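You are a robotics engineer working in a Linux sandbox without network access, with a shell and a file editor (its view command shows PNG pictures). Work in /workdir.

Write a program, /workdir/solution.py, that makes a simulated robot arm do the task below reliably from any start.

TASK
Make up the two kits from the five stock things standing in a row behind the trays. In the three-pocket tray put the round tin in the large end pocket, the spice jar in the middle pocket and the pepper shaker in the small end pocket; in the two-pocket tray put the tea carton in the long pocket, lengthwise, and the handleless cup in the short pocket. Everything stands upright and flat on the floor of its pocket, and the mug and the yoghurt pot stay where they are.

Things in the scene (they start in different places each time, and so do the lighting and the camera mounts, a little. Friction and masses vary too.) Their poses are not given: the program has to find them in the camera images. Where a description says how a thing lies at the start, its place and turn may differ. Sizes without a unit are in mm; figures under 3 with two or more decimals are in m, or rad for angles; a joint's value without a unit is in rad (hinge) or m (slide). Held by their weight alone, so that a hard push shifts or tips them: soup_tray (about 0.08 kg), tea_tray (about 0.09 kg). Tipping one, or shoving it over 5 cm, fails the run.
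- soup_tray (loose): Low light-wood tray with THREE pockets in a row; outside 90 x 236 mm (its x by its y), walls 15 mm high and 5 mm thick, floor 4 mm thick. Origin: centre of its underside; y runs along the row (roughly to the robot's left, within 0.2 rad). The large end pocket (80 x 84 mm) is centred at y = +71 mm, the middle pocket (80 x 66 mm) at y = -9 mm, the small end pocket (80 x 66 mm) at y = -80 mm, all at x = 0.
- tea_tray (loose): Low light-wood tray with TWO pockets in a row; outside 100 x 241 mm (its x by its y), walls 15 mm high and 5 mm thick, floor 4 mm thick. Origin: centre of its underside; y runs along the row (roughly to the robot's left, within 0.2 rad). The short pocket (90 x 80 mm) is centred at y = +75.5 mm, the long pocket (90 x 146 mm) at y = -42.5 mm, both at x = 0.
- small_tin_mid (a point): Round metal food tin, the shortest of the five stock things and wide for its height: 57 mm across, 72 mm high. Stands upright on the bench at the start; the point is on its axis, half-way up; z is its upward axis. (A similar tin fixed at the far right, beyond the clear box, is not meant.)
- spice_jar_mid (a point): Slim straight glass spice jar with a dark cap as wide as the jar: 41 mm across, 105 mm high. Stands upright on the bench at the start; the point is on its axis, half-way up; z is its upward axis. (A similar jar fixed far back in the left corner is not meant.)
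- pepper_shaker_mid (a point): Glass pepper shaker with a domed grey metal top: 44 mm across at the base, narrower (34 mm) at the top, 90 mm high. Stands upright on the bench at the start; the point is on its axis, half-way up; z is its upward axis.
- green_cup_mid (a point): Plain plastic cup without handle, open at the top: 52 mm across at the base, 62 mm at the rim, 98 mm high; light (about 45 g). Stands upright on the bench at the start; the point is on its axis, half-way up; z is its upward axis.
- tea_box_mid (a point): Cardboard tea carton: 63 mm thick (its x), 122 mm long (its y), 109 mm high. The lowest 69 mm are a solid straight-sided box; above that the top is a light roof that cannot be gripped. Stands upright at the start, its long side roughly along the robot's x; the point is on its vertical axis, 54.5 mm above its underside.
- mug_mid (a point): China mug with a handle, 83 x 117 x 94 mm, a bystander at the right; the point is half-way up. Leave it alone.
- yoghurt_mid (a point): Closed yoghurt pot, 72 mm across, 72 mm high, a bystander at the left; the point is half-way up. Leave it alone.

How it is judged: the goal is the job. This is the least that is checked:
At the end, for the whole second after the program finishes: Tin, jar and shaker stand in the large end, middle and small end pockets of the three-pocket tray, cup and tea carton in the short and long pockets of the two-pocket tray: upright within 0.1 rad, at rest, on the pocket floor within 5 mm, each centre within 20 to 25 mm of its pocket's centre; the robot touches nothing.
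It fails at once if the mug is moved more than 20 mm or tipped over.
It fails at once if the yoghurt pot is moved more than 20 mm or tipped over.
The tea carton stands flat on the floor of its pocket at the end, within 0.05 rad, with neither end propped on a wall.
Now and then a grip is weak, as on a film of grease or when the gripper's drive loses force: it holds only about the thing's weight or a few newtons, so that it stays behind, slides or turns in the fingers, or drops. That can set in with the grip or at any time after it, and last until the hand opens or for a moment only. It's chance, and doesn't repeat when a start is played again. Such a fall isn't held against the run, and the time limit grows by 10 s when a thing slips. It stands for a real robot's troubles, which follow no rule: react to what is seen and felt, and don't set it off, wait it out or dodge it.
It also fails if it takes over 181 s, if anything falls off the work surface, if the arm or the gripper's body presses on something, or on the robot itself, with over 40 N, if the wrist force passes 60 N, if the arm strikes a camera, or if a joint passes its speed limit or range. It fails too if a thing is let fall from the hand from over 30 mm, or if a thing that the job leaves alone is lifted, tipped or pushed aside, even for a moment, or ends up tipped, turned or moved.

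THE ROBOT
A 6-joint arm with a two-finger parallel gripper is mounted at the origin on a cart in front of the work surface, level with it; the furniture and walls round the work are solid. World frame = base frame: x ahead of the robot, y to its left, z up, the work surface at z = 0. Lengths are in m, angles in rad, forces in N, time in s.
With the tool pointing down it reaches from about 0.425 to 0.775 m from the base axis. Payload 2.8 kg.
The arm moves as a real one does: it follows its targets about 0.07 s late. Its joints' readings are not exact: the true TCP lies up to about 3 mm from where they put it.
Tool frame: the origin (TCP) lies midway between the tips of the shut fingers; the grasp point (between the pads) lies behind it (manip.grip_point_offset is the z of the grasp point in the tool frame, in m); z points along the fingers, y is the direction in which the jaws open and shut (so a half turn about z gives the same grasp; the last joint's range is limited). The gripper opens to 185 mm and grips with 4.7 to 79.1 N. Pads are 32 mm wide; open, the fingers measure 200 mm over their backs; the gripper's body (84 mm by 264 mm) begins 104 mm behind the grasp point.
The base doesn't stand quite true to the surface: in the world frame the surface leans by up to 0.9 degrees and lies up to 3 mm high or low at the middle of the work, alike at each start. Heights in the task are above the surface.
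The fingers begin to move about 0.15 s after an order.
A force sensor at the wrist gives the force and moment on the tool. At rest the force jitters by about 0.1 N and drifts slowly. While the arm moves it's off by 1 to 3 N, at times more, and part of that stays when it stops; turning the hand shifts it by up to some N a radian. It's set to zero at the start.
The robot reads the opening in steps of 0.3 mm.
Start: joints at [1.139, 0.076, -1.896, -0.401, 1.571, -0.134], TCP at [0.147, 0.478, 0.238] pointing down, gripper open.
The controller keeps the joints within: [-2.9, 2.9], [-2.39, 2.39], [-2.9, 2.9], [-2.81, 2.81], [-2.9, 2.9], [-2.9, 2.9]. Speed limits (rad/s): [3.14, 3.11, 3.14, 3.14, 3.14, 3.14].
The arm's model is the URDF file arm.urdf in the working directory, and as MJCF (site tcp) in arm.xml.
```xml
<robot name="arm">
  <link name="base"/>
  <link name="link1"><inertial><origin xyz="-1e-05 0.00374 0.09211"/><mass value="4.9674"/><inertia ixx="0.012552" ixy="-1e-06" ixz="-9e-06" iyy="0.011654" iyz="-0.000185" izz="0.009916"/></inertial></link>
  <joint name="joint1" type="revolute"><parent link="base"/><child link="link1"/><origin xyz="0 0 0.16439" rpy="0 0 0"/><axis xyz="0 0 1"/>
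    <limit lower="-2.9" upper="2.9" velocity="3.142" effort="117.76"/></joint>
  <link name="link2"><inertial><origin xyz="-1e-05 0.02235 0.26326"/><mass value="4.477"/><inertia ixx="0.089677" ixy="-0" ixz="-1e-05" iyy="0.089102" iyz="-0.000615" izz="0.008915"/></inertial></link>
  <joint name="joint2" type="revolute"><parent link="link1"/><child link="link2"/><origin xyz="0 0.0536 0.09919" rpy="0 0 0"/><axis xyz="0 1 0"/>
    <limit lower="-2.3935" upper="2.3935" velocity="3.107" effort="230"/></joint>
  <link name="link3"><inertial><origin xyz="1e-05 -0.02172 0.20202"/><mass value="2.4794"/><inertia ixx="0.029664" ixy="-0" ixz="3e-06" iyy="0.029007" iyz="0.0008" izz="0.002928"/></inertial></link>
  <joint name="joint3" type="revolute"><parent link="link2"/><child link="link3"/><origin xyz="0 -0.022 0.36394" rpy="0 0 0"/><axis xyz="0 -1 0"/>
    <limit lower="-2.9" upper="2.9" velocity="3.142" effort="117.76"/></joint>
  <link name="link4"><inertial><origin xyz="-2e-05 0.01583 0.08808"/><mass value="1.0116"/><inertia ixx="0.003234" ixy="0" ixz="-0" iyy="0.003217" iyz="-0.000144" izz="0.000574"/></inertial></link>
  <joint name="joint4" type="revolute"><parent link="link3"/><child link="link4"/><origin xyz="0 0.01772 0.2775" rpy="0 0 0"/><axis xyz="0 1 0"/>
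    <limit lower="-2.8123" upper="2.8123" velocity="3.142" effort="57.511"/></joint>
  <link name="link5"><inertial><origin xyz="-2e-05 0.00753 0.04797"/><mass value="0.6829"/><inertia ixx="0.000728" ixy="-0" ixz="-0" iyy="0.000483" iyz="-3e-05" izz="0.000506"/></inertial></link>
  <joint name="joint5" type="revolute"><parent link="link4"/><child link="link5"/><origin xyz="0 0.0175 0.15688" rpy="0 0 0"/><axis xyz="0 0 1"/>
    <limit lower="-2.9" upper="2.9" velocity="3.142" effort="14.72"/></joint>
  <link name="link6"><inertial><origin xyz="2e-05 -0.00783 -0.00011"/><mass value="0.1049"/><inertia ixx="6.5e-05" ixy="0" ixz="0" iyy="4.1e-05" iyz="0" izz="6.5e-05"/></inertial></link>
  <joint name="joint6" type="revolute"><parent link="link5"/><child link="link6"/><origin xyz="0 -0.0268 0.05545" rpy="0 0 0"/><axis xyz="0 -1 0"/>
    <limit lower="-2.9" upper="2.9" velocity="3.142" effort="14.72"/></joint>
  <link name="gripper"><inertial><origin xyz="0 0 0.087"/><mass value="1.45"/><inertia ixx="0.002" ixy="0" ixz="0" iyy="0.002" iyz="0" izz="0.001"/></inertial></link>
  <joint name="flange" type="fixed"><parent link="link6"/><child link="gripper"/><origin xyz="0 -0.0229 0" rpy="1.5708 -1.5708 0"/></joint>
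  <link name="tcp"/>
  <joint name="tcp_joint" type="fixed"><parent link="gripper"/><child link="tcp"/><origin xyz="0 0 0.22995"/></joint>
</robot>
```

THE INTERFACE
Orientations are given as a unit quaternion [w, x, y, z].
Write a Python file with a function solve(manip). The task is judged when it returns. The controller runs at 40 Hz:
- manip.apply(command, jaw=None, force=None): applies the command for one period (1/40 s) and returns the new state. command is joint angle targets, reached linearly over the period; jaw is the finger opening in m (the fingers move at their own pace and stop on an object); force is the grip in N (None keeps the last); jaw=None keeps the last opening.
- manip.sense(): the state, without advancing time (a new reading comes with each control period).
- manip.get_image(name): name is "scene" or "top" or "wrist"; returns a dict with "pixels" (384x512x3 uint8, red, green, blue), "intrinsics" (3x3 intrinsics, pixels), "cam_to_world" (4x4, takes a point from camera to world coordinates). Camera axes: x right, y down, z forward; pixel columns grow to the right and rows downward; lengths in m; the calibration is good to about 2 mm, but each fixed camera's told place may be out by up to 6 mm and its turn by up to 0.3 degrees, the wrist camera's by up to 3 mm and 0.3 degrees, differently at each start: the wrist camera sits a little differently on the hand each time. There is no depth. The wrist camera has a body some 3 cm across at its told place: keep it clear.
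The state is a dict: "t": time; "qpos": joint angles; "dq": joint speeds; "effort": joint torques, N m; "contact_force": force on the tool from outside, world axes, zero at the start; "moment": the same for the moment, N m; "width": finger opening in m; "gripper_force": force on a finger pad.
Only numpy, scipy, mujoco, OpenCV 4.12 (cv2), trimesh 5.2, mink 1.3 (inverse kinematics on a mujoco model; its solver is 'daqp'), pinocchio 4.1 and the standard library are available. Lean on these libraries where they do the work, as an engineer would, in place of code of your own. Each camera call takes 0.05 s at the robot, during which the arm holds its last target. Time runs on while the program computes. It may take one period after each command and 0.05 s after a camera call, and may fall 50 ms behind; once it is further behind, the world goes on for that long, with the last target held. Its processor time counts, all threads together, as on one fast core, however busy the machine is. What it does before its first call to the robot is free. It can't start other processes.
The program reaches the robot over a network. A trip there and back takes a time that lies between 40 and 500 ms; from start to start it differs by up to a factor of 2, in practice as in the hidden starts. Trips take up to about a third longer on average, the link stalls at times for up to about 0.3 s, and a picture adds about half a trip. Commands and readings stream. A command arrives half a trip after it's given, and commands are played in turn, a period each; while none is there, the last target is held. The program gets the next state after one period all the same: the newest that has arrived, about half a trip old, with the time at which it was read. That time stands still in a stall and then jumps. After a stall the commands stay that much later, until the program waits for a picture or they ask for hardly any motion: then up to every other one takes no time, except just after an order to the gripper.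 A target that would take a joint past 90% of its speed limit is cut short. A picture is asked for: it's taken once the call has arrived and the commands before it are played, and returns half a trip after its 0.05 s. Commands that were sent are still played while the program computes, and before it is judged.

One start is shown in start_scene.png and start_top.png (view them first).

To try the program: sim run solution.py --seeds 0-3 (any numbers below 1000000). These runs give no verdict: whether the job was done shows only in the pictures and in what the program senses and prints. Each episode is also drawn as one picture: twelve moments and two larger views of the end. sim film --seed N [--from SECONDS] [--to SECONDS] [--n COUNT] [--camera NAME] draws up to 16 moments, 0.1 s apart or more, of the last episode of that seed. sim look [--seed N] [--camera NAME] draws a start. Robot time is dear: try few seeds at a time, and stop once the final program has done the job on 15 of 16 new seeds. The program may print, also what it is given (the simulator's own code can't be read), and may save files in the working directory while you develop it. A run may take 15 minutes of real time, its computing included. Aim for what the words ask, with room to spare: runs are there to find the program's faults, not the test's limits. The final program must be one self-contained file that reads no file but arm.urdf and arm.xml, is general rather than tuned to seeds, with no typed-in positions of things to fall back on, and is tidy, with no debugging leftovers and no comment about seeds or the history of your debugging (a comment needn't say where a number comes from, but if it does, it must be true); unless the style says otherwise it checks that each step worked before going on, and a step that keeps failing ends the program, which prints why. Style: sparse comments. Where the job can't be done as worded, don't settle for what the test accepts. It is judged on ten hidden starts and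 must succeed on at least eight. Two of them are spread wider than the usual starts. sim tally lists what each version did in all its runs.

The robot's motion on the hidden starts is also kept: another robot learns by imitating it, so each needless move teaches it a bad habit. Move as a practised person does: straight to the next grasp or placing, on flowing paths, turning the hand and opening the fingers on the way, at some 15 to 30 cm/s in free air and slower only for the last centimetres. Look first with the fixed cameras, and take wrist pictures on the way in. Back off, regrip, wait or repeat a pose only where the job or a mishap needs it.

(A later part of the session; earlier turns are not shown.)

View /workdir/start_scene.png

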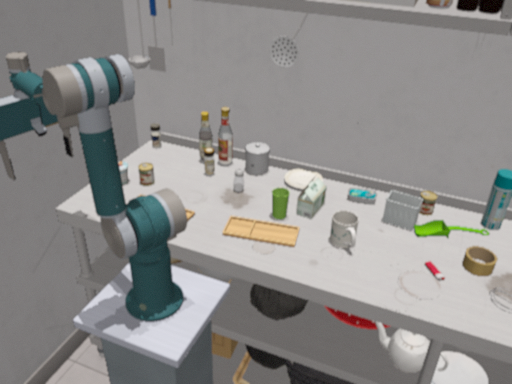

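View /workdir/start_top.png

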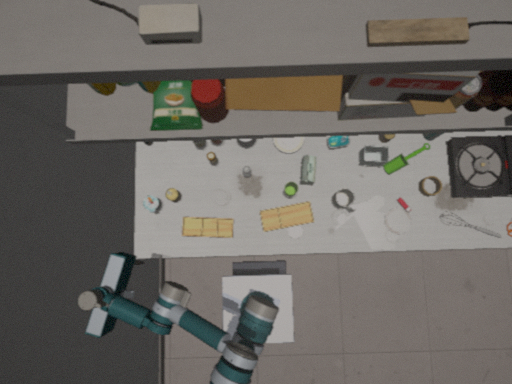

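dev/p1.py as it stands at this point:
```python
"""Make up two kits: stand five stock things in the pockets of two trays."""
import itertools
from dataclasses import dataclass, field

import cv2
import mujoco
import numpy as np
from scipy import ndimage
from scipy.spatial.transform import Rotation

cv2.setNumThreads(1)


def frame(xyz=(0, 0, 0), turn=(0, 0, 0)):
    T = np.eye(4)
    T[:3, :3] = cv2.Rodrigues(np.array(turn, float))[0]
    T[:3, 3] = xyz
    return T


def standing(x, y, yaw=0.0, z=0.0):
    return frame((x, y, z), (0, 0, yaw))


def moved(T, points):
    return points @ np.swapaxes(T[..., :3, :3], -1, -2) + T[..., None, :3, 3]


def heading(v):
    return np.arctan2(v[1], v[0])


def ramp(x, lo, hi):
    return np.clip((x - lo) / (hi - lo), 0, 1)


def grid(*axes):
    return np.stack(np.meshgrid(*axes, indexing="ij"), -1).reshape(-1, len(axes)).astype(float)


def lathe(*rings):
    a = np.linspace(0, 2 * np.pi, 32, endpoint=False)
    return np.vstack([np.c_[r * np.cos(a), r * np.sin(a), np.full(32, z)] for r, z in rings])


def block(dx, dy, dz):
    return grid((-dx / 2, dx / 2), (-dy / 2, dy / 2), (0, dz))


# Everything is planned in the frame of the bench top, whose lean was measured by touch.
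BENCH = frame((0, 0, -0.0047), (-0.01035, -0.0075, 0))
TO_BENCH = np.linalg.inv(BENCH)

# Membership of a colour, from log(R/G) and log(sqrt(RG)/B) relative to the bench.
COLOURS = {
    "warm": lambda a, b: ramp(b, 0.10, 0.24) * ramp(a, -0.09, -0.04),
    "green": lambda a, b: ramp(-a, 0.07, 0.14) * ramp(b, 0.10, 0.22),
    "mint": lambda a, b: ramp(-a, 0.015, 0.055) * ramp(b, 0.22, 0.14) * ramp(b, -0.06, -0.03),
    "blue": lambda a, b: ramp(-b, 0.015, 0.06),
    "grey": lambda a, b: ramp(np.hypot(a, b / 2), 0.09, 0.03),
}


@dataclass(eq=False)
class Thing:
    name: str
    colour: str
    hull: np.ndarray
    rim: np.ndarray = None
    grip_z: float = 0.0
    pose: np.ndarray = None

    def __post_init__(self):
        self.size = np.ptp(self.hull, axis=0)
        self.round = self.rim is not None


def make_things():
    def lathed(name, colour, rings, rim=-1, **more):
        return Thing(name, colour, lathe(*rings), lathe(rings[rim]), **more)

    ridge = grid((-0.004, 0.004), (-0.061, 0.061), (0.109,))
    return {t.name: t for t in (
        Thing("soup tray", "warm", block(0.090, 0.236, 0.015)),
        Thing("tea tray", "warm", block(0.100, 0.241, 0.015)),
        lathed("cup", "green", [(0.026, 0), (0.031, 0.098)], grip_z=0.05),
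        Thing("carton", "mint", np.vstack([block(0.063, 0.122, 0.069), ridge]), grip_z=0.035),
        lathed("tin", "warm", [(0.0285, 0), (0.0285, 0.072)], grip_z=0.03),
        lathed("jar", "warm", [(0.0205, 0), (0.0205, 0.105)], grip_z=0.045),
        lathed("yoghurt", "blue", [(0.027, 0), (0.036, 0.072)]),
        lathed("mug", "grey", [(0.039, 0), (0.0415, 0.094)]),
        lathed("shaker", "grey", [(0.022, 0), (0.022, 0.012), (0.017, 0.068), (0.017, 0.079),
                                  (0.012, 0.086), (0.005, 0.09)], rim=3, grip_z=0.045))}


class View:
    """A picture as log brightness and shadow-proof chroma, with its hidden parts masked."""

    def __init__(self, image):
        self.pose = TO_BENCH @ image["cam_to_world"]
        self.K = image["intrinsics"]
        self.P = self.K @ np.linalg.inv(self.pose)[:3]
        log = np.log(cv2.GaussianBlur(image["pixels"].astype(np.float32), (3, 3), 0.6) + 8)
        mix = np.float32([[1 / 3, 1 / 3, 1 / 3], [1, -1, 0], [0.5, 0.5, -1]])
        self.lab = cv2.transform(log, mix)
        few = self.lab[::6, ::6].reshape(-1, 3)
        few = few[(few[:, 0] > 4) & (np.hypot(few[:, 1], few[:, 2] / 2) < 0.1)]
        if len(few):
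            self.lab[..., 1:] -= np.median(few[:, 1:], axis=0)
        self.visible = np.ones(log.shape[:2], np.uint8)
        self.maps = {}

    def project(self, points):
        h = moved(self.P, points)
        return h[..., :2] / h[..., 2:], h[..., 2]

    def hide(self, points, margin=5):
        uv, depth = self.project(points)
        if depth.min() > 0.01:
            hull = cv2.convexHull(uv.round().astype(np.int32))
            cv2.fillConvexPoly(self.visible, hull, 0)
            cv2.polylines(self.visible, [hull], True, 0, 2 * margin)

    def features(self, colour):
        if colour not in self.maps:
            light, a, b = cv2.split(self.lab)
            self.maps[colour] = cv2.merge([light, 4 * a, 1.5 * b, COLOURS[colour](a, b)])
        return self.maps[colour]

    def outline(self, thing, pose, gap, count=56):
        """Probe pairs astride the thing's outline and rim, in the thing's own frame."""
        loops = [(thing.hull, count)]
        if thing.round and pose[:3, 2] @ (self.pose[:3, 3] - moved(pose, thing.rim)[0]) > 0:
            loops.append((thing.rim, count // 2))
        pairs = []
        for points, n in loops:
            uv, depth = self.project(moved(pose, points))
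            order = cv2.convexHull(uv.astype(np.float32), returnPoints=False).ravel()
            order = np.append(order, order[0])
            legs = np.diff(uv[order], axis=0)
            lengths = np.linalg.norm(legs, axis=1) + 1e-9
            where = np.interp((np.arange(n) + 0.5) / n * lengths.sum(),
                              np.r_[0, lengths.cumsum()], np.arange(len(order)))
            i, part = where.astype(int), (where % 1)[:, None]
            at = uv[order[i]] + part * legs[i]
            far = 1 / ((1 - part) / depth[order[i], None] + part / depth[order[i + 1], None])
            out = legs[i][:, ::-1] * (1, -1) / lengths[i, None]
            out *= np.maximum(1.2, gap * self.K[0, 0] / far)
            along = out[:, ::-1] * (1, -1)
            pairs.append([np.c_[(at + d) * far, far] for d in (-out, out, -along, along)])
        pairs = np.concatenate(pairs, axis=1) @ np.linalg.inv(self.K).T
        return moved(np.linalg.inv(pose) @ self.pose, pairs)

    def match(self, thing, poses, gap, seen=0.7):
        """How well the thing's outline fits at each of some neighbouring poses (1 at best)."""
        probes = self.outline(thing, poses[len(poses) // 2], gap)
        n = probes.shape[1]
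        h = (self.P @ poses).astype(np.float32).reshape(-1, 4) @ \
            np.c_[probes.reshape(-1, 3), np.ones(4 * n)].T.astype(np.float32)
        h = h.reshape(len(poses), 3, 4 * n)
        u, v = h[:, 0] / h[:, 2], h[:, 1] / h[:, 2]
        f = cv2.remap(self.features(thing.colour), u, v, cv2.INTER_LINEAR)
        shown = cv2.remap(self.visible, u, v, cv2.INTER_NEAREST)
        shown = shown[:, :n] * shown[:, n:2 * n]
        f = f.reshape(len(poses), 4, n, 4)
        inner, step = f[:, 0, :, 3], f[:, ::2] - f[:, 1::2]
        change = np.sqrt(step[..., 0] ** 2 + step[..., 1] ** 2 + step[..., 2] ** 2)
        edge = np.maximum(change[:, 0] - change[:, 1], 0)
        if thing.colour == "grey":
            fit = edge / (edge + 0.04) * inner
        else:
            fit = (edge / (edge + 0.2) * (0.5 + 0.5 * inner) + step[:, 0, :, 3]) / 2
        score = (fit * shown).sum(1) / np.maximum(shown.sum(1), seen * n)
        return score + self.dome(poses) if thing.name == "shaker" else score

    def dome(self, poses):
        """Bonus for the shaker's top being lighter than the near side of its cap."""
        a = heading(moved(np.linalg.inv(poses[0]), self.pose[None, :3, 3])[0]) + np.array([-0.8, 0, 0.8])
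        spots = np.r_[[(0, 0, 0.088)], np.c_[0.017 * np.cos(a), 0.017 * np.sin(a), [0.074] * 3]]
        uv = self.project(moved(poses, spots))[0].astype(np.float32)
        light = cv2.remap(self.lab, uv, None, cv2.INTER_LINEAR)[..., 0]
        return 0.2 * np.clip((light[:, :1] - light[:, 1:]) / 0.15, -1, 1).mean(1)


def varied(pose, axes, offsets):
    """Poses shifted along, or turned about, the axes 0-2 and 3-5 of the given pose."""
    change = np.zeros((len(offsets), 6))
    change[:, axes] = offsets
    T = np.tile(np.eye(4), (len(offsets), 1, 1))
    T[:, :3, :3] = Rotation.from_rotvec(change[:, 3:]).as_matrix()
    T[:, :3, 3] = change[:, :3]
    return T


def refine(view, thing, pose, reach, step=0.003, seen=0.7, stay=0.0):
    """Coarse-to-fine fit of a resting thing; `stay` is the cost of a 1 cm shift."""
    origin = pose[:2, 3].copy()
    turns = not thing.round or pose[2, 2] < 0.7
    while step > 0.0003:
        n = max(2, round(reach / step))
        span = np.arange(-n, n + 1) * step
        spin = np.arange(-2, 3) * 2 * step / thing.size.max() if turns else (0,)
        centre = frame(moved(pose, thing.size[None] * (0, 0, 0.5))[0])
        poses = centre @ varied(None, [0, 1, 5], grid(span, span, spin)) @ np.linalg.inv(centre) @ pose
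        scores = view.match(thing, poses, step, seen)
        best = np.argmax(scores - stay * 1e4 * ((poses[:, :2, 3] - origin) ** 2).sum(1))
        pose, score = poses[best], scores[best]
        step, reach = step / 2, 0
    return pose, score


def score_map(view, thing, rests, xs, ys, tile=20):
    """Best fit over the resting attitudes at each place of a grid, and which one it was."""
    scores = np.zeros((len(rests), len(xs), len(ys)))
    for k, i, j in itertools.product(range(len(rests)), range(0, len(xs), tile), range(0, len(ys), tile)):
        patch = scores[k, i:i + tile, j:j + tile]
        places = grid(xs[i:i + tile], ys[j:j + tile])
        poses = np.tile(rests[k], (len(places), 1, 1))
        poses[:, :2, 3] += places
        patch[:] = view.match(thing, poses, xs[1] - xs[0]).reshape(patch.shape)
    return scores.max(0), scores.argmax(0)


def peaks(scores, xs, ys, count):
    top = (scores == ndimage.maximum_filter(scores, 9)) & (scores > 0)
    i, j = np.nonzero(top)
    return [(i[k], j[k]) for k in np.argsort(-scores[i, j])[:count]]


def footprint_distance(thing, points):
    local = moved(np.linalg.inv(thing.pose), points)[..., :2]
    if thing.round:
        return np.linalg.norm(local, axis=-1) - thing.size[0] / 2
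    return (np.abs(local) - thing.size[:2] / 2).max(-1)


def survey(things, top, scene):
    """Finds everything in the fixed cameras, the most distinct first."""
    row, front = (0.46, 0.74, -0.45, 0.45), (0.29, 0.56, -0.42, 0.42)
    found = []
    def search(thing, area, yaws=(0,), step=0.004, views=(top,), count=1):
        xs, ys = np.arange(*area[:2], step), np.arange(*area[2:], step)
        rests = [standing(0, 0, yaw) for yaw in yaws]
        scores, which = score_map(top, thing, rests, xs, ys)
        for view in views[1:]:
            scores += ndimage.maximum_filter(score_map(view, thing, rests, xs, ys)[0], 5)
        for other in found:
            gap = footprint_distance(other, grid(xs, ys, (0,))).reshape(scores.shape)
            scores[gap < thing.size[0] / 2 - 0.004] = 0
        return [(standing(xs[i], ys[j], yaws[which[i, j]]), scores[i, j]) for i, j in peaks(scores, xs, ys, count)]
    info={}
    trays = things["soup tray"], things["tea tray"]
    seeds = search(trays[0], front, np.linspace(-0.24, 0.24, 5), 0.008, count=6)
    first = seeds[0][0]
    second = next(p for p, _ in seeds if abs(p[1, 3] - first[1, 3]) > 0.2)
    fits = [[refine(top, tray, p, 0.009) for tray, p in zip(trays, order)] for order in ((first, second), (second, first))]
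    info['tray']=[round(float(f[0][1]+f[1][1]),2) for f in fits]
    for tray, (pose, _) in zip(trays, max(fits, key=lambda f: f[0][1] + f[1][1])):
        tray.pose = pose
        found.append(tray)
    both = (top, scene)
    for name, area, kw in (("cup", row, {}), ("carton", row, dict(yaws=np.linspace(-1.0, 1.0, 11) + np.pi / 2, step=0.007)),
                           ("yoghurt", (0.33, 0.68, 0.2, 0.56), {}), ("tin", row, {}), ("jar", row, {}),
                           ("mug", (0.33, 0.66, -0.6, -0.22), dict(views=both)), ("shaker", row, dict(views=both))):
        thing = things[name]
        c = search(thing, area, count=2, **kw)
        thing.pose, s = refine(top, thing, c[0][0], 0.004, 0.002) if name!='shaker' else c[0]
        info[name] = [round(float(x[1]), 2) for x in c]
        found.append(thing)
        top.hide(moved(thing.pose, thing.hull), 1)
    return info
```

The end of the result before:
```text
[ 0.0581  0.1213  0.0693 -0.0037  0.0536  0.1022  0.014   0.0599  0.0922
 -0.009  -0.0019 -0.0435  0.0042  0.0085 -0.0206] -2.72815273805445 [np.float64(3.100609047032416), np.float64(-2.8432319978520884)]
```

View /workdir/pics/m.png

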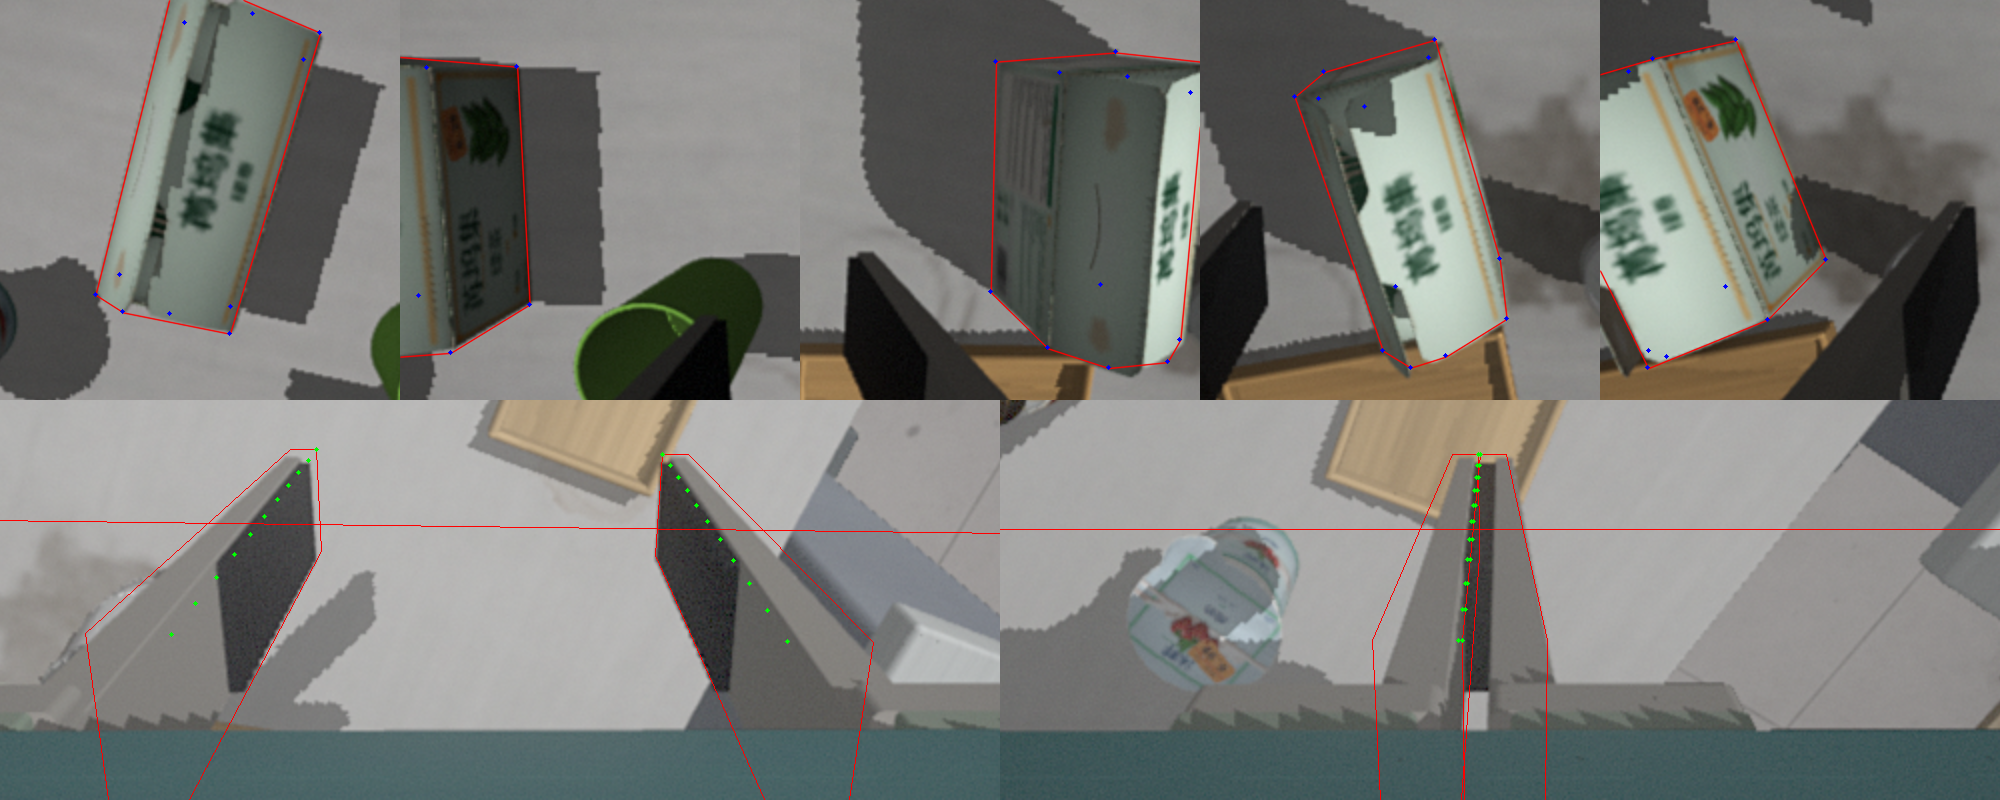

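```bash
cd /workdir; cat > solution.py <<'E'
"""Make up two kits: stand five stock things in the pockets of two trays.

Things are found by fitting their outlines to pictures. A hand pose is
(x, y, z, yaw, tilt, opening): tilt is about the jaw axis, which stays level.
"""
import itertools
from dataclasses import dataclass

import cv2
import mujoco
import numpy as np
from scipy import ndimage
from scipy.spatial.transform import Rotation

cv2.setNumThreads(1)

DT = 1 / 40
FREE_SPEED, CARRY_SPEED, TURN_SPEED, ACCEL = 0.28, 0.22, 1.4, 0.9
GRIP_FORCE = 15.0
FLOOR = 0.004
LOOK_Z = 0.135
HOVER = 0.035
CARRY = 0.06
MARGIN = 0.018
TRIES = 5
POCKETS = {"tin": ("soup tray", 0.071), "jar": ("soup tray", -0.009), "shaker": ("soup tray", -0.080),
           "cup": ("tea tray", 0.0755), "carton": ("tea tray", -0.0425)}
TRAYS = ("soup tray", "tea tray")


class Mishap(Exception):
    """A step did not work and is worth another try."""


class Failure(Exception):
    """The job cannot go on."""


# Geometry

def frame(xyz=(0, 0, 0), turn=(0, 0, 0)):
    T = np.eye(4)
    T[:3, :3] = cv2.Rodrigues(np.array(turn, float))[0]
    T[:3, 3] = xyz
    return T


def standing(x, y, yaw=0.0, z=0.0):
    return frame((x, y, z), (0, 0, yaw))


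def moved(T, points):
    return points @ np.swapaxes(T[..., :3, :3], -1, -2) + T[..., None, :3, 3]


def heading(v):
    return np.arctan2(v[1], v[0])


def lean(pose):
    return np.arccos(np.clip(pose[2, 2], -1, 1))


def ramp(x, lo, hi):
    return np.clip((x - lo) / (hi - lo), 0, 1)


def grid(*axes):
    return np.stack(np.meshgrid(*axes, indexing="ij"), -1).reshape(-1, len(axes)).astype(float)


def lathe(*rings):
    a = np.linspace(0, 2 * np.pi, 32, endpoint=False)
    return np.vstack([np.c_[r * np.cos(a), r * np.sin(a), np.full(32, z)] for r, z in rings])


def block(dx, dy, dz):
    return grid((-dx / 2, dx / 2), (-dy / 2, dy / 2), (0, dz))


def tool(hand):
    hand = np.asarray(hand)
    c, s, ct, st = np.cos(hand[..., 3]), np.sin(hand[..., 3]), np.cos(hand[..., 4]), np.sin(hand[..., 4])
    o = np.zeros_like(c)
    return np.stack([c * ct, s, -c * st, hand[..., 0], s * ct, -c, -s * st, hand[..., 1],
                     -st, o, -ct, hand[..., 2], o, o, o, o + 1], -1).reshape(*c.shape, 4, 4)


# Everything is planned in the frame of the bench top, whose lean was measured by touch.
BENCH = frame((0, 0, -0.0047), (-0.01035, -0.0075, 0))
TO_BENCH = np.linalg.inv(BENCH)

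FINGER = np.vstack([grid((-0.016, 0, 0.016), (0, 0.0075 - 0.05 * z), (z,)) for z in np.linspace(0, -0.1, 6)])
BODY = np.vstack([grid((-0.042, 0, 0.042), np.linspace(-0.132, 0.132, 11), (-0.112,)),
                  grid((-0.042, 0.042), np.linspace(-0.132, 0.132, 11), (-0.15, -0.19)),
                  block(0.034, 0.034, 0.034) + (0.083, 0.006, -0.228),
                  lathe((0.05, -0.25), (0.05, -0.36))[::4]])


def fingers(opening):
    one = FINGER + np.asarray(opening)[..., None, None] * (0, 0.5, 0)
    return one, one * (1, -1, 1)


# Things

# Membership of a colour, from log(R/G) and log(sqrt(RG)/B) relative to the bench.
COLOURS = {
    "warm": lambda a, b: ramp(b, 0.10, 0.24) * ramp(a, -0.09, -0.04),
    "green": lambda a, b: ramp(-a, 0.07, 0.14) * ramp(b, 0.10, 0.22),
    "mint": lambda a, b: ramp(-a, 0.015, 0.055) * ramp(b, 0.22, 0.14) * ramp(b, -0.06, -0.03),
    "blue": lambda a, b: ramp(-b, 0.015, 0.06),
    "grey": lambda a, b: ramp(np.hypot(a, b / 2), 0.09, 0.03),
}


@dataclass(eq=False)
class Thing:
    """A convex solid; its frame is at the centre of its underside."""
    name: str
    hull: np.ndarray
    colour: str = "grey"
    rim: np.ndarray = None
    grip_z: float = 0.0
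    good: float = 0.3
    pose: np.ndarray = None
    exact: bool = False

    def __post_init__(self):
        self.size = np.ptp(self.hull, axis=0)
        self.round = self.rim is not None

    def on_axis(self, height, pose=None):
        return (self.pose if pose is None else pose)[:3] @ (0, 0, height, 1)

    def distance(self, points):
        x, y, z = np.moveaxis(np.abs(moved(np.linalg.inv(self.pose), points) - self.size * (0, 0, 0.5)), -1, 0)
        hx, hy, hz = self.size / 2
        return np.maximum(np.hypot(x, y) - hx if self.round else np.maximum(x - hx, y - hy), z - hz)


def make_things():
    def lathed(name, colour, rings, rim=-1, **more):
        return Thing(name, lathe(*rings), colour, lathe(rings[rim]), **more)

    carton = np.vstack([block(0.060, 0.121, 0.069), grid((0.012,), (-0.059, 0.059), (0.098,)),
                        grid((-0.002,), (-0.053, 0.053), (0.104,))])
    shaker = [(0.022, 0), (0.022, 0.012), (0.017, 0.068), (0.017, 0.079), (0.012, 0.086), (0.005, 0.09)]
    return {t.name: t for t in (
        Thing("soup tray", block(0.090, 0.236, 0.015), "warm", good=0.45),
        Thing("tea tray", block(0.100, 0.241, 0.015), "warm", good=0.45),
        Thing("carton", carton, "mint", grip_z=0.043),
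        lathed("cup", "green", [(0.026, 0), (0.031, 0.098)], grip_z=0.066),
        lathed("tin", "warm", [(0.0285, 0), (0.0285, 0.072)], grip_z=0.040),
        lathed("jar", "warm", [(0.0205, 0), (0.0205, 0.105)], grip_z=0.072),
        lathed("shaker", "grey", shaker, rim=3, grip_z=0.056, good=0.55),
        lathed("yoghurt", "blue", [(0.027, 0), (0.036, 0.072)]),
        lathed("mug", "grey", [(0.039, 0), (0.0415, 0.094)], good=0.55))}


def keep_out(name, low, high):
    size = np.subtract(high, low)
    return Thing(name, block(*size), pose=frame(low + size * (0.5, 0.5, 0)))


FURNITURE = [keep_out("back of the bench", (0.755, -1, 0), (1, 1, 0.14)),
             keep_out("bottles", (0.772, 0.15, 0), (1, 0.28, 0.24)),
             keep_out("right of the bench", (0.64, -1, 0), (1, -0.48, 0.10)),
             keep_out("wall", (0.85, -1, 0), (1, 1, 1)),
             keep_out("shelf", (0.58, -1, 0.66), (1, 1, 1))]


# Vision

class View:
    """A picture as log brightness and shadow-proof chroma, with a mask of what is hidden."""

    def __init__(self, image):
        self.pose = TO_BENCH @ image["cam_to_world"]
        self.K = image["intrinsics"]
        self.P = self.K @ np.linalg.inv(self.pose)[:3]
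        log = np.log(cv2.GaussianBlur(image["pixels"].astype(np.float32), (3, 3), 0.6) + 8)
        self.lab = cv2.transform(log, np.float32([[1 / 3, 1 / 3, 1 / 3], [1, -1, 0], [0.5, 0.5, -1]]))
        few = self.lab[::6, ::6].reshape(-1, 3)
        few = few[(few[:, 0] > 4) & (np.hypot(few[:, 1], few[:, 2] / 2) < 0.1)]
        if len(few):
            self.lab[..., 1:] -= np.median(few[:, 1:], axis=0)
        self.visible = np.ones(log.shape[:2], np.uint8)
        self.maps = {}

    def project(self, points):
        h = moved(self.P, points)
        return h[..., :2] / h[..., 2:], h[..., 2]

    def hide(self, points, margin=5):
        uv, depth = self.project(points)
        if depth.min() > 0.02:
            hull = cv2.convexHull(uv.round().astype(np.int32))
            cv2.fillConvexPoly(self.visible, hull, 0)
            cv2.polylines(self.visible, [hull], True, 0, 2 * margin)

    def features(self, colour):
        if colour not in self.maps:
            light, a, b = cv2.split(self.lab)
            self.maps[colour] = cv2.merge([light, 4 * a, 1.5 * b, COLOURS[colour](a, b)])
        return self.maps[colour]

    def probes(self, thing, pose, gap, count=56):
        """Points inside, outside and along the thing's outline and rim, in its own frame."""
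        loops = [(thing.hull, count)]
        if thing.round and pose[:3, 2] @ (self.pose[:3, 3] - moved(pose, thing.rim)[0]) > 0:
            loops.append((thing.rim, count // 2))
        probes = []
        for points, n in loops:
            uv, depth = self.project(moved(pose, points))
            order = cv2.convexHull(uv.astype(np.float32), returnPoints=False).ravel()
            order = np.append(order, order[0])
            legs = np.diff(uv[order], axis=0)
            lengths = np.linalg.norm(legs, axis=1) + 1e-9
            where = np.interp((np.arange(n) + 0.5) / n * lengths.sum(),
                              np.r_[0, lengths.cumsum()], np.arange(len(order)))
            i, part = where.astype(int), (where % 1)[:, None]
            at = uv[order[i]] + part * legs[i]
            far = 1 / ((1 - part) / depth[order[i], None] + part / depth[order[i + 1], None])
            along = legs[i] / lengths[i, None] * np.maximum(1.2, gap * self.K[0, 0] / far)
            out = along[:, ::-1] * (1, -1)
            probes.append([np.c_[(at + d) * far, far] for d in (-out, out, -along, along)])
        return moved(np.linalg.inv(pose) @ self.pose, np.concatenate(probes, axis=1) @ np.linalg.inv(self.K).T)

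    def shown(self, thing, pose):
        """The share of the thing's outline that is in sight."""
        if self.project(moved(pose, thing.hull))[1].min() < 0.03:
            return 0.0
        uv = self.project(moved(pose, self.probes(thing, pose, 0)[:1]))[0].astype(np.float32)
        return cv2.remap(self.visible, uv, None, cv2.INTER_NEAREST).mean()

    def match(self, thing, poses, gap, least=0.7):
        """How well the outline fits at neighbouring poses, if at `least` that share is in sight."""
        probes = self.probes(thing, poses[len(poses) // 2], gap)
        n = probes.shape[1]
        points = np.c_[probes.reshape(-1, 3), np.ones(4 * n)].astype(np.float32)
        h = ((self.P @ poses).astype(np.float32).reshape(-1, 4) @ points.T).reshape(-1, 3, 4 * n)
        u, v = h[:, 0] / h[:, 2], h[:, 1] / h[:, 2]
        f = cv2.remap(self.features(thing.colour), u, v, cv2.INTER_LINEAR).reshape(-1, 4, n, 4)
        shown = cv2.remap(self.visible, u, v, cv2.INTER_NEAREST)
        shown = shown[:, :n] * shown[:, n:2 * n]
        inner, step = f[:, 0, :, 3], f[:, ::2] - f[:, 1::2]
        change = np.sqrt(step[..., 0] ** 2 + step[..., 1] ** 2 + step[..., 2] ** 2)
        edge = np.maximum(change[:, 0] - change[:, 1], 0)
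        if thing.colour == "grey":
            fit = edge / (edge + 0.04) * inner
        else:
            fit = (edge / (edge + 0.2) * (0.5 + 0.5 * inner) + step[:, 0, :, 3]) / 2
        score = (fit * shown).sum(1) / np.maximum(shown.sum(1), least * n)
        return score + self.dome(poses) if thing.name == "shaker" else score

    def dome(self, poses):
        """Bonus for the shaker's top being lighter than the near side of its cap."""
        a = heading(np.linalg.solve(poses[len(poses) // 2], self.pose[:, 3])) + np.array([-0.8, 0, 0.8])
        spots = np.r_[[(0, 0, 0.088)], np.c_[0.017 * np.cos(a), 0.017 * np.sin(a), [0.074] * 3]]
        uv = self.project(moved(poses, spots))[0].astype(np.float32)
        light = cv2.remap(self.lab, uv, None, cv2.INTER_LINEAR)[..., 0]
        shown = cv2.remap(self.visible, uv, None, cv2.INTER_NEAREST).min(1)
        return 0.2 * shown * np.clip((light[:, :1] - light[:, 1:]) / 0.15, -1, 1).mean(1)


def varied(pose, pivot, axes, offsets):
    """The pose shifted along (0-2) or turned about (3-5) the axes of the pivot frame."""
    change = np.zeros((len(offsets), 6))
    change[:, axes] = offsets
    T = np.tile(np.eye(4), (len(offsets), 1, 1))
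    T[:, :3, :3] = Rotation.from_rotvec(change[:, 3:]).as_matrix()
    T[:, :3, 3] = change[:, :3]
    return pivot @ T @ np.linalg.inv(pivot) @ pose


def refine(view, thing, pose, reach, step=0.003, least=0.7, stay=0.0):
    """Coarse-to-fine fit of a resting thing; `stay` is the cost of a 1 cm shift."""
    origin = pose[:2, 3]
    turns = not thing.round or lean(pose) > 0.5
    while step > 0.0003:
        n = max(2, round(reach / step))
        span = np.arange(-n, n + 1) * step
        spin = np.arange(-2, 3) * 2 * step / thing.size.max() if turns else (0,)
        poses = varied(pose, frame(thing.on_axis(thing.size[2] / 2, pose)), [0, 1, 5], grid(span, span, spin))
        scores = view.match(thing, poses, step, least)
        best = np.argmax(scores - stay * 1e4 * ((poses[:, :2, 3] - origin) ** 2).sum(1))
        pose, score = poses[best], scores[best]
        step, reach = step / 2, 0
    return pose, score


def score_map(view, thing, rests, xs, ys, tile=21):
    scores = np.zeros((len(rests), len(xs), len(ys)))
    for k, i, j in itertools.product(range(len(rests)), range(0, len(xs), tile), range(0, len(ys), tile)):
        places = grid(xs[i:i + tile], ys[j:j + tile])
        poses = np.tile(rests[k], (len(places), 1, 1))
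        poses[:, :2, 3] += places
        patch = scores[k, i:i + tile, j:j + tile]
        patch[:] = view.match(thing, poses, xs[1] - xs[0]).reshape(patch.shape)
    return scores


def search(views, thing, rests, area, step, others=(), count=1):
    """The best poses over an area (x0, x1, y0, y1) that do not run into other things."""
    xs, ys = np.arange(*area[:2], step), np.arange(*area[2:], step)
    scores = score_map(views[0], thing, rests, xs, ys)
    for view in views[1:]:
        scores += ndimage.maximum_filter(score_map(view, thing, rests, xs, ys), (1, 5, 5))
    best = scores.max(0)
    for other in others:
        best[other.distance(grid(xs, ys, (0.01,))).reshape(best.shape) < thing.size[0] / 2 - 0.004] = 0
    peaks = np.argwhere(best == ndimage.maximum_filter(best, 9))
    peaks = peaks[np.argsort(-best[tuple(peaks.T)])[:count]]
    return [(frame((xs[i], ys[j], 0)) @ rests[scores[:, i, j].argmax()], best[i, j]) for i, j in peaks]


def survey(things, top, scene):
    """Finds everything in the fixed cameras, the most distinct things first."""
    def turned(*yaws):
        return [standing(0, 0, yaw) for yaw in yaws]

    found = [things[name] for name in TRAYS]
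    seeds = search([top], found[0], turned(-0.2, -0.1, 0, 0.1, 0.2), (0.28, 0.58, -0.42, 0.42), 0.01, count=12)
    first = seeds[0][0]
    second = next((p for p, _ in seeds if np.linalg.norm(p[:2, 3] - first[:2, 3]) > 0.2), first)
    fits = [[refine(top, tray, p, 0.012) for tray, p in zip(found, order)]
            for order in ((first, second), (second, first))]
    for tray, (pose, score) in zip(found, max(fits, key=lambda f: f[0][1] + f[1][1])):
        if score < tray.good or second is first:
            raise Failure(f"the {tray.name} is not to be seen")
        tray.pose = pose

    row = (0.44, 0.75, -0.46, 0.46)
    for name, views, rests, area, step in (
            ("cup", [top], turned(0), row, 0.006),
            ("carton", [top], turned(*np.pi / 2 + np.linspace(-1.1, 1.1, 11)), row, 0.008),
            ("yoghurt", [top], turned(0), (0.3, 0.7, 0.2, 0.56), 0.006),
            ("tin", [top], turned(0), row, 0.004),
            ("jar", [top], turned(0), row, 0.004),
            ("mug", [top, scene], turned(0), (0.3, 0.68, -0.6, -0.2), 0.005),
            ("shaker", [top, scene], turned(0), row, 0.004)):
        thing = things[name]
        thing.pose, score = search(views, thing, rests, area, step, found)[0]
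        if name != "shaker":
            thing.pose, score = refine(top, thing, thing.pose, 0.006, 0.002)
        if score < 0.2:
            raise Failure(f"the {name} is not to be seen")
        found.append(thing)
        top.hide(moved(thing.pose, thing.hull), 1)


def fit_in_hand(view, thing, wrist, held):
    """The thing's pose in the tool frame, and whether it has slid or turned there."""
    def best(pose, axes, offsets, gap):
        poses = varied(pose, pads, axes, offsets)
        scores = view.match(thing, poses, gap, least=0.4)
        return poses[scores.argmax()], scores.max()

    def polish(pose, free):
        for step in (0.003, 0.0015, 0.0015, 0.0007):
            span = np.arange(-2, 3) * step
            pose, score = best(pose, [0, 1], grid(span, span), step)
            if free:
                pose, score = best(pose, [0, 2, 4], grid(span, 1.5 * span, 15 * span), step)
        return pose, score

    pads = wrist @ frame((0, 0, -0.015))
    firm, firm_score = polish(wrist @ held, False)
    slides = grid(np.arange(-3, 4) * 0.004, np.arange(-2, 8) * 0.005)
    seeds = [best(pose, [0, 2], slides, 0.003) for pose in varied(firm, pads, [4], grid(np.linspace(-0.6, 0.6, 9)))]
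    loose, loose_score = polish(max(seeds, key=lambda s: s[1])[0], True)
    slipped = loose_score > firm_score + 0.1
    return np.linalg.solve(wrist, loose if slipped else firm), max(firm_score, loose_score), slipped


# Motion

def profile(distance, speed, accel=ACCEL):
    """Progress from 0 to 1, a value per period, with bounded speed, acceleration and jerk."""
    distance = abs(distance)
    if distance < 1e-5:
        return np.ones(1)
    speed = min(speed, np.sqrt(distance * accel))
    pace = np.ones(1)
    for seconds in (distance / speed, speed / accel, 0.12):
        pace = np.convolve(pace, np.ones(int(np.ceil(seconds / DT))))
    return pace.cumsum() / pace.sum()


def arch(start, goal, top, speed, rise=0.0, fall=0.0, bulge=0.0):
    """Up to a height, across and down, blended but for a straight `rise` and `fall`."""
    change = goal - start
    span = np.hypot(*change[:2])
    up, down = profile(top - start[2], 0.8 * speed), profile(top - goal[2], 0.7 * speed)
    across = max(profile(np.hypot(span, 2.3 * bulge), speed), profile(np.hypot(*change[3:5]), TURN_SPEED, 4), key=len)
    lead = min(len(up), np.searchsorted(up * (top - start[2]), rise))
    trail = min(len(down), np.searchsorted(down[::-1] * (goal[2] - top), fall - top + goal[2]))
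    n = max(lead + len(across) + trail, len(up) + len(down))

    def padded(values, before):
        return np.r_[np.zeros(before), values, np.ones(n - before - len(values))]

    u = padded(across, lead)
    path = start + u[:, None] * change
    path[:, :2] += (4 * bulge * u * (1 - u))[:, None] * (-change[1], change[0]) / (span + 1e-9)
    path[:, 2] = start[2] + padded(up, 0) * (top - start[2]) + padded(down, n - len(down)) * (goal[2] - top)
    return path


def clearances(hands, obstacles, load=None):
    """Distance from the hand and its load to each obstacle, for each hand pose."""
    points = [*fingers(hands[:, 5]), np.tile(BODY, (len(hands), 1, 1))]
    if load is not None:
        points.append(np.tile(load, (len(hands), 1, 1)))
    points = moved(tool(hands), np.concatenate(points, axis=1))
    return np.array([o.distance(points).min(1) for o in obstacles] + [points[..., 2].min(1) + 0.008])


class Arm:
    # Narrower than the joints' ranges: clear of singular poses and of the arm itself.
    LOW = np.array([-1.6, -1.2, -2.8, -2.1, 0.4, -2.75])
    HIGH = np.array([1.6, 1.7, -0.25, 1.9, 2.74, 2.75])

    def __init__(self, manip):
        self.manip = manip
        self.model = mujoco.MjModel.from_xml_path("arm.xml")
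        self.data = mujoco.MjData(self.model)
        self.state = manip.sense()
        T = self.sensed()
        self.hand = np.r_[T[:3, 3], heading(T[:, 0]), 0, self.state["width"]]
        self.q = self.ik(self.hand, self.state["qpos"])
        self.ease = self.state["qpos"] - self.q

    def fk(self, q):
        self.data.qpos[:] = q
        mujoco.mj_kinematics(self.model, self.data)
        T = np.eye(4)
        T[:3, :3], T[:3, 3] = self.data.site_xmat[0].reshape(3, 3), self.data.site_xpos[0]
        return T

    def sensed(self):
        return TO_BENCH @ self.fk(self.state["qpos"])

    def ik(self, hand, q):
        goal, J = BENCH @ tool(hand), np.zeros((6, 6))
        for _ in range(15):
            T = self.fk(q)
            error = np.append(goal[:3, 3] - T[:3, 3], cv2.Rodrigues(goal[:3, :3] @ T[:3, :3].T)[0])
            if np.abs(error).max() < 3e-5:
                return q
            mujoco.mj_comPos(self.model, self.data)
            mujoco.mj_jacSite(self.model, self.data, J[:3], J[3:], 0)
            q = q + np.clip(np.linalg.solve(J.T @ J + 1e-6 * np.eye(6), J.T @ error), -0.5, 0.5)
        return None

    def can_follow(self, hands):
        q = self.q
        for hand in hands:
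            q = self.ik(hand, q)
            if q is None or (q < self.LOW).any() or (q > self.HIGH).any():
                return False
            if not 0.2 < self.data.body("link4").xpos[2] < 0.6:
                return False
        return True

    def can_reach(self, hand):
        return self.can_follow(np.linspace(self.hand, hand, 5)[1:])

    def step(self, hand):
        q = self.ik(hand, self.q)
        if q is None:
            raise Failure("a pose is out of reach")
        parts = int(np.abs(q - self.q).max() / (2.4 * DT)) + 1
        for target in np.linspace(self.q, q, parts + 1)[1:]:
            self.ease *= 0.9
            self.state = self.manip.apply(target + self.ease, jaw=float(hand[5]), force=GRIP_FORCE)
        self.q, self.hand = q, np.array(hand)

    def follow(self, path, alarm, jaw=None):
        """Runs the path. If the alarm is raised, brakes along it and returns False."""
        if jaw is not None:
            path = np.c_[path[:, :5], np.full(len(path), jaw)]
        for i, hand in enumerate(path):
            self.step(hand)
            if alarm():
                for k in i + np.linspace(0.85, 0, 7).cumsum():
                    self.step([np.interp(k, np.arange(len(path)), column) for column in path.T])
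                return False
        return True

    def wait(self, done, seconds, jaw=None):
        hand = self.hand if jaw is None else np.r_[self.hand[:5], jaw]
        for _ in range(round(seconds / DT)):
            self.step(hand)
            if done():
                return True
        return False

    def force_alarm(self, limit):
        zero = self.state["contact_force"].copy()
        return lambda: np.linalg.norm(self.state["contact_force"] - zero) > limit

    def look(self):
        """A wrist picture with the hand masked, and the tool's pose at that moment."""
        view = View(self.manip.get_image("wrist"))
        self.state = self.manip.sense()
        wrist = self.sensed()
        for finger in fingers(self.state["width"]):
            view.hide(moved(wrist, finger), 6)
        view.visible[326:] = 0
        return view, wrist


# The job

class Job:
    def __init__(self, manip):
        self.manip = manip
        self.arm = Arm(manip)
        self.things = make_things()

    def obstacles(self, but=None):
        mug = self.things["mug"].pose[:3, 3]
        handle = keep_out("mug handle", mug + (-0.05, -0.08, 0), mug + (0.05, -0.03, 0.09))
        return [t for t in self.things.values() if t is not but] + [handle] + FURNITURE

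    def pocket(self, thing):
        tray, y = POCKETS[thing.name]
        return self.things[tray].pose @ frame((0, y, FLOOR))

    def route(self, goal, speed, thing=None, held=None, floor=0.0, rise=0.0):
        """The quickest arch to the goal that keeps clear of everything."""
        start = self.arm.hand.copy()
        load = None
        if held is not None:
            start[5] = goal[5]
            base = thing.hull[thing.hull[:, 2] == 0]
            outer = base[::2] if thing.round else np.linspace(base, base[[1, 3, 0, 2]], 6).reshape(-1, 3)
            load = moved(held, np.vstack([outer + (0, 0, z) for z in np.linspace(0, thing.size[2], 3)]))
        obstacles = self.obstacles(thing)
        ends = clearances(np.array([start, goal]), obstacles, load) - 0.002
        low = max(start[2], goal[2], floor)
        span = np.hypot(*(goal - start)[:2])
        options = []
        for top in low + np.array([0, 0.02, 0.045, 0.075, 0.1]):
            rises = {max(rise, k * (top - start[2])) for k in (0.25, 0.55, 0.85)}
            falls = {k * (top - goal[2]) for k in (0.25, 0.55, 0.85)}
            bulges = (0, -0.03, 0.03, -0.06, 0.06) if top == low and span > 0.1 else (0,)
            for up, down, bulge in itertools.product(rises, falls, bulges):
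                path = arch(start, goal, top, speed, up, down, bulge)
                options.append((len(path) * DT + 8 * (top - low) + 4 * abs(bulge), path))
        fallback = None
        for _, path in sorted(options, key=lambda o: o[0]):
            hands = path[::3]
            away = [np.linalg.norm(hands[:, :2] - end[:2], axis=1) for end in (start, goal)]
            need = np.minimum(ends[:, :1] + 0.3 * away[0], ends[:, 1:] + 0.3 * away[1]).clip(max=MARGIN)
            lack = (need - clearances(hands, obstacles, load)).max()
            if lack < (fallback[0] if fallback else 0.006) and self.arm.can_follow(hands[::2]):
                fallback = lack, path
                if lack <= 0:
                    break
        if not fallback:
            raise Mishap("there is no clear way")
        return fallback[1]

    def go(self, goal):
        if not self.arm.follow(self.route(goal, FREE_SPEED), self.arm.force_alarm(15)):
            raise Mishap("the hand met something")

    def ranked(self, hands, thing, effort):
        """Reachable hand poses with room round them, the easiest first."""
        hands = np.array(hands)
        room = clearances(hands, self.obstacles(thing)).min(0)
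        cost = effort + 0.06 * np.abs(hands[:, 3] - self.arm.hand[3]) + 30 * np.maximum(0.014 - room, 0)
        return ((cost[i], hands[i]) for i in np.argsort(cost) if room[i] > 0.002 and self.arm.can_reach(hands[i]))

    def grasps(self, thing, yaw=None):
        turns = np.arange(-3, 4) * np.pi
        if thing.round:
            yaws = heading(thing.pose[:2, 3]) + np.linspace(-1.75, 1.75, 15) if yaw is None else [yaw]
        else:
            yaws = heading(thing.pose[:, 1]) + turns
        width = thing.size[0]
        options = [(np.r_[thing.on_axis(thing.grip_z), a, 0, width + spare], 0.1 * abs(a) + 8 * (0.03 - spare))
                   for a in yaws for spare in (0.03, 0.022, 0.015)]
        return self.ranked([o[0] for o in options], thing, np.array([o[1] for o in options]))

    def placings(self, thing, held, site, yaws=None):
        tilt = np.arctan2(-held[0, 2], -held[2, 2])
        if not thing.round:
            yaws = heading(site[:, 1]) - heading((tool([0, 0, 0, 0, tilt]) @ held)[:, 1]) + np.arange(-2, 3) * np.pi
        elif yaws is None:
            yaws = self.arm.hand[3] + np.arange(-16, 17) * 0.2
        width = np.ptp(moved(held, thing.hull)[:, 1])
        hands = np.array([[0, 0, 0, yaw, tilt, width + 0.016] for yaw in yaws])
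        hands[:, :3] = site[:3, 3] - (tool(hands) @ held)[:, :3, 3]
        return self.ranked(hands, thing, 0.02 * np.abs(hands[:, 3]))

    def next_thing(self, todo):
        def cost(thing):
            way = np.linspace(thing.on_axis(0.05), self.pocket(thing)[:3, 3] + (0, 0, 0.05), 15)
            room = min(o.distance(way).min() for o in self.obstacles(thing)) - thing.size[0] / 2
            grasp = next(self.grasps(thing), (9,))[0]
            return grasp + np.linalg.norm(thing.pose[:2, 3] - self.arm.hand[:2]) + 0.2 * (room < MARGIN)
        return min(todo, key=cost)

    def update(self, view, target=None, busy=None):
        """Refits what the wrist camera sees and shifts the rest by the fixed cameras' error."""
        aligned = any(t.exact for t in self.things.values())
        shifts, seen = [], []
        for thing in sorted(self.things.values(), key=lambda t: (t is not target, t.name in TRAYS)):
            tray = thing.name in TRAYS
            wanted = thing is target or tray or not thing.exact
            if wanted and thing is not busy and view.shown(thing, thing.pose) > (0.3 if tray or thing is target else 0.8):
                reach = 0.021 if thing is target or not aligned else 0.012
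                pose, score = refine(view, thing, thing.pose, reach, least=0.3 if tray else 0.7, stay=0.02 * tray)
                print("   ", thing.name, ((pose - thing.pose)[:2, 3] * 1e3).round(1), round(float(score), 2), round(view.shown(thing, pose), 2), thing.exact)  #DBG
                if score > thing.good:
                    if not thing.exact:
                        shifts.append(pose[:3, 3] - thing.pose[:3, 3])
                    thing.pose, thing.exact = pose, True
                    seen.append(thing)
            if not tray:
                view.hide(moved(thing.pose, thing.hull), 4)
        if shifts and not aligned:
            for thing in self.things.values():
                if not thing.exact:
                    thing.pose = frame(np.median(shifts, axis=0)) @ thing.pose
        return seen

    def fetch(self, thing):
        """Grips the thing and returns its pose in the tool frame."""
        arm = self.arm
        _, grasp = next(self.grasps(thing), (0, None))
        if grasp is None:
            raise Mishap("there is no room to grip it")
        self.go(np.r_[grasp[:2], LOOK_Z, grasp[3:]])
        if thing not in self.update(arm.look()[0], thing):
            raise Mishap("it is not where it was expected")
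        _, grasp = next(itertools.chain(self.grasps(thing, grasp[3]), self.grasps(thing)), (0, None))
        if grasp is None:
            raise Mishap("there is no room to grip it")
        self.go(grasp)
        arm.wait(lambda: arm.state["gripper_force"] > 0.7 * GRIP_FORCE, 1.8, jaw=0.0)
        print("  grip", grasp.round(3), arm.state["t"], arm.state["width"], arm.state["gripper_force"])  #DBG
        held = np.linalg.solve(tool(arm.hand), thing.pose)
        width = np.ptp(moved(held, thing.hull)[:, 1])
        if abs(arm.state["width"] - width) > 0.013:
            raise Mishap("the fingers did not close on it")
        return held

    def deliver(self, thing, held):
        arm = self.arm
        width = arm.state["width"]

        def dropped():
            return arm.state["width"] < width - 0.008

        _, place = next(self.placings(thing, held, self.pocket(thing)), (0, None))
        if place is None:
            raise Mishap("there is no room to set it down")
        hover = np.r_[place[:2], place[2] + HOVER, place[3:5], width]
        path = self.route(hover, CARRY_SPEED, thing, held, place[2] + CARRY, 0.022)
        bumped = arm.force_alarm(15)
        if not arm.follow(path, lambda: dropped() or bumped(), jaw=0.0):
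            raise Mishap("it was lost on the way")
        view, wrist = arm.look()
        old = held  #DBG
        held, score, slipped = fit_in_hand(view, thing, wrist, held)
        print("  held", ((held - old)[:3, 3] * 1e3).round(1), held[:3, 2].round(2), round(float(score), 2), slipped, arm.state["width"], arm.state["t"])  #DBG
        if dropped():
            raise Mishap("it was lost on the way")
        thing.pose = wrist @ held
        view.hide(moved(thing.pose, thing.hull), 6)
        self.update(view, busy=thing)
        site = self.pocket(thing)
        _, place = next(itertools.chain(self.placings(thing, held, site, [place[3]]), self.placings(thing, held, site)), (0, None))
        if place is None:
            raise Mishap("there is no room to set it down")
        self.set_down(place)
        thing.pose = tool(place) @ held
        arm.wait(lambda: False, 0.25, jaw=place[5])

    def set_down(self, place):
        arm = self.arm
        zero = arm.state["contact_force"][2]
        touch = []

        def touched():
            if arm.state["contact_force"][2] - zero > 3:
                touch.append(arm.sensed()[2, 3])
            return bool(touch)

        goal = np.r_[place[:2], place[2] + 0.003, place[3:5], 0]
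        path = arch(arm.hand, goal, max(arm.hand[2], goal[2]), 0.12, fall=0.018)
        creep = profile(0.0036, 0.012, 0.2)
        path = np.vstack([path, np.tile(goal, (len(creep) - 5, 1))])
        path[-len(creep):, 2] -= 0.0036 * creep
        for hand in path:
            arm.step(hand)
            if touched():
                break
        arm.wait(lambda: touched() or arm.sensed()[2, 3] < arm.hand[2] + 0.0002, 1.0)
        for _ in range(40):
            if touched():
                break
            arm.step(arm.hand - (0, 0, 0.004 * DT, 0, 0, 0))
        print("  touch", touch and round((touch[0] - place[2]) * 1e3, 1), round((arm.hand[2] - place[2]) * 1e3, 1), arm.state["contact_force"][2] - zero, arm.state["t"])  #DBG
        if not touch or touch[0] > place[2] + 0.006:
            raise Mishap("it did not come down on the pocket's floor")

    def run(self):
        survey(self.things, View(self.manip.get_image("top")), View(self.manip.get_image("scene")))
        todo = [self.things[name] for name in POCKETS]
        while todo:
            thing = self.next_thing(todo)
            print(thing.name, self.arm.state["t"])  #DBG
            self.deliver(thing, self.fetch(thing))
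            todo.remove(thing)
        self.go(np.r_[self.arm.hand[:2], 0.17, self.arm.hand[3:]])
        self.arm.look()


def solve(manip):
    try:
        Job(manip).run()
        print("Both kits are made up.")
    except (Failure, Mishap) as failure:
        print(f"Stopped: {failure}.")
E
cat > dev/logged.py <<'E'
import pickle,time
exec(compile(open('/workdir/solution.py').read(),'solution','exec'))
_solve=solve
class Rec:
    def __init__(s,m): s.m=m;s.log=[];s.pics=[];s.grip_point_offset=m.grip_point_offset
    def sense(s): return s.m.sense()
    def apply(s,q,jaw=None,force=None):
        r=s.m.apply(q,jaw=jaw,force=force);s.log.append((np.array(q),jaw,r));return r
    def get_image(s,n):
        r=s.m.get_image(n);s.pics.append(dict(r,name=n,s=s.m.sense(),k=len(s.log),poses={k:t.pose for k,t in JOB[0].things.items()}));return r
JOB=[];_i=Job.__init__
def _init(s,m): JOB.append(s);_i(s,m)
Job.__init__=_init
def solve(manip):
    r=Rec(manip)
    try: _solve(r)
    finally: pickle.dump((r.pics,r.log,{k:t.pose for k,t in JOB[0].things.items()}),open('/workdir/data/run.pkl','wb'))
E
cat > dev/r.sh <<'E'
p=${P:-dev/logged.py}
for s in "$@"; do sim run $p --seeds $s; mv data/run.pkl data/r$s.pkl; done
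E
sh dev/r.sh 0
```

```text
seed 0: ran (25.99 s, 0.79 s of it while the program computed)
  peaks (forces smoothed over 0.04 s; joint_speed as a share of its limit): {'wrist_N': 21.32, 'joint_speed': 0.49}
  printed:
    cup 0.0
        cup [-4.9  1.5] 0.79 1.0 False
      grip [0.605 0.257 0.066 0.146 0.    0.092] 5.15 0.059311 15.166421018293477
      held [-1.5  1.5  0. ] [ 0. -0. -1.] 0.76 False 0.059052 8.2583
        tea tray [ 1.9 -3.8] 0.9 0.77 False
      touch -0.7 -2.0 3.1630843757598135 9.7667
    carton 10.0167
        carton [-2.6 -0.4] 0.59 1.0 False
        tin [ 0.  -0.4] 0.68 0.92 False
        shaker [ 1.9 -0.4] 0.91 0.86 False
        tea tray [-0.8  0.8] 0.86 0.38 True
      grip [ 0.514 -0.069  0.043 -0.296  0.     0.09 ] 12.775 0.062937 14.989939033985138
      held [-2.3  2.2  0. ] [-0.  0. -1.] 0.74 False 0.062937 14.9583
        tea tray [1.5 1.5] 0.89 0.38 True
      touch 0.1 -0.6 6.219421378817049 16.025
    shaker 16.275
        shaker [-1.1  2.2] 0.67 1.0 True
      grip [ 0.584 -0.253  0.056 -0.161  0.     0.074] 19.6333 0.033929 14.371974245786987
      held [-25.1   2.3 -13.3] [ 0.38  0.   -0.92] 0.92 True 0.033929 22.6917
        soup tray [ 0.4 -1.1] 0.9 0.75 False
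      touch 5.4 1.2 22.228279183505677 24.1
    tin 24.3417
    Stopped: the hand met something.
seed 0 drawn, picture: /workdir/pics/film_31_0.png
1 run
```

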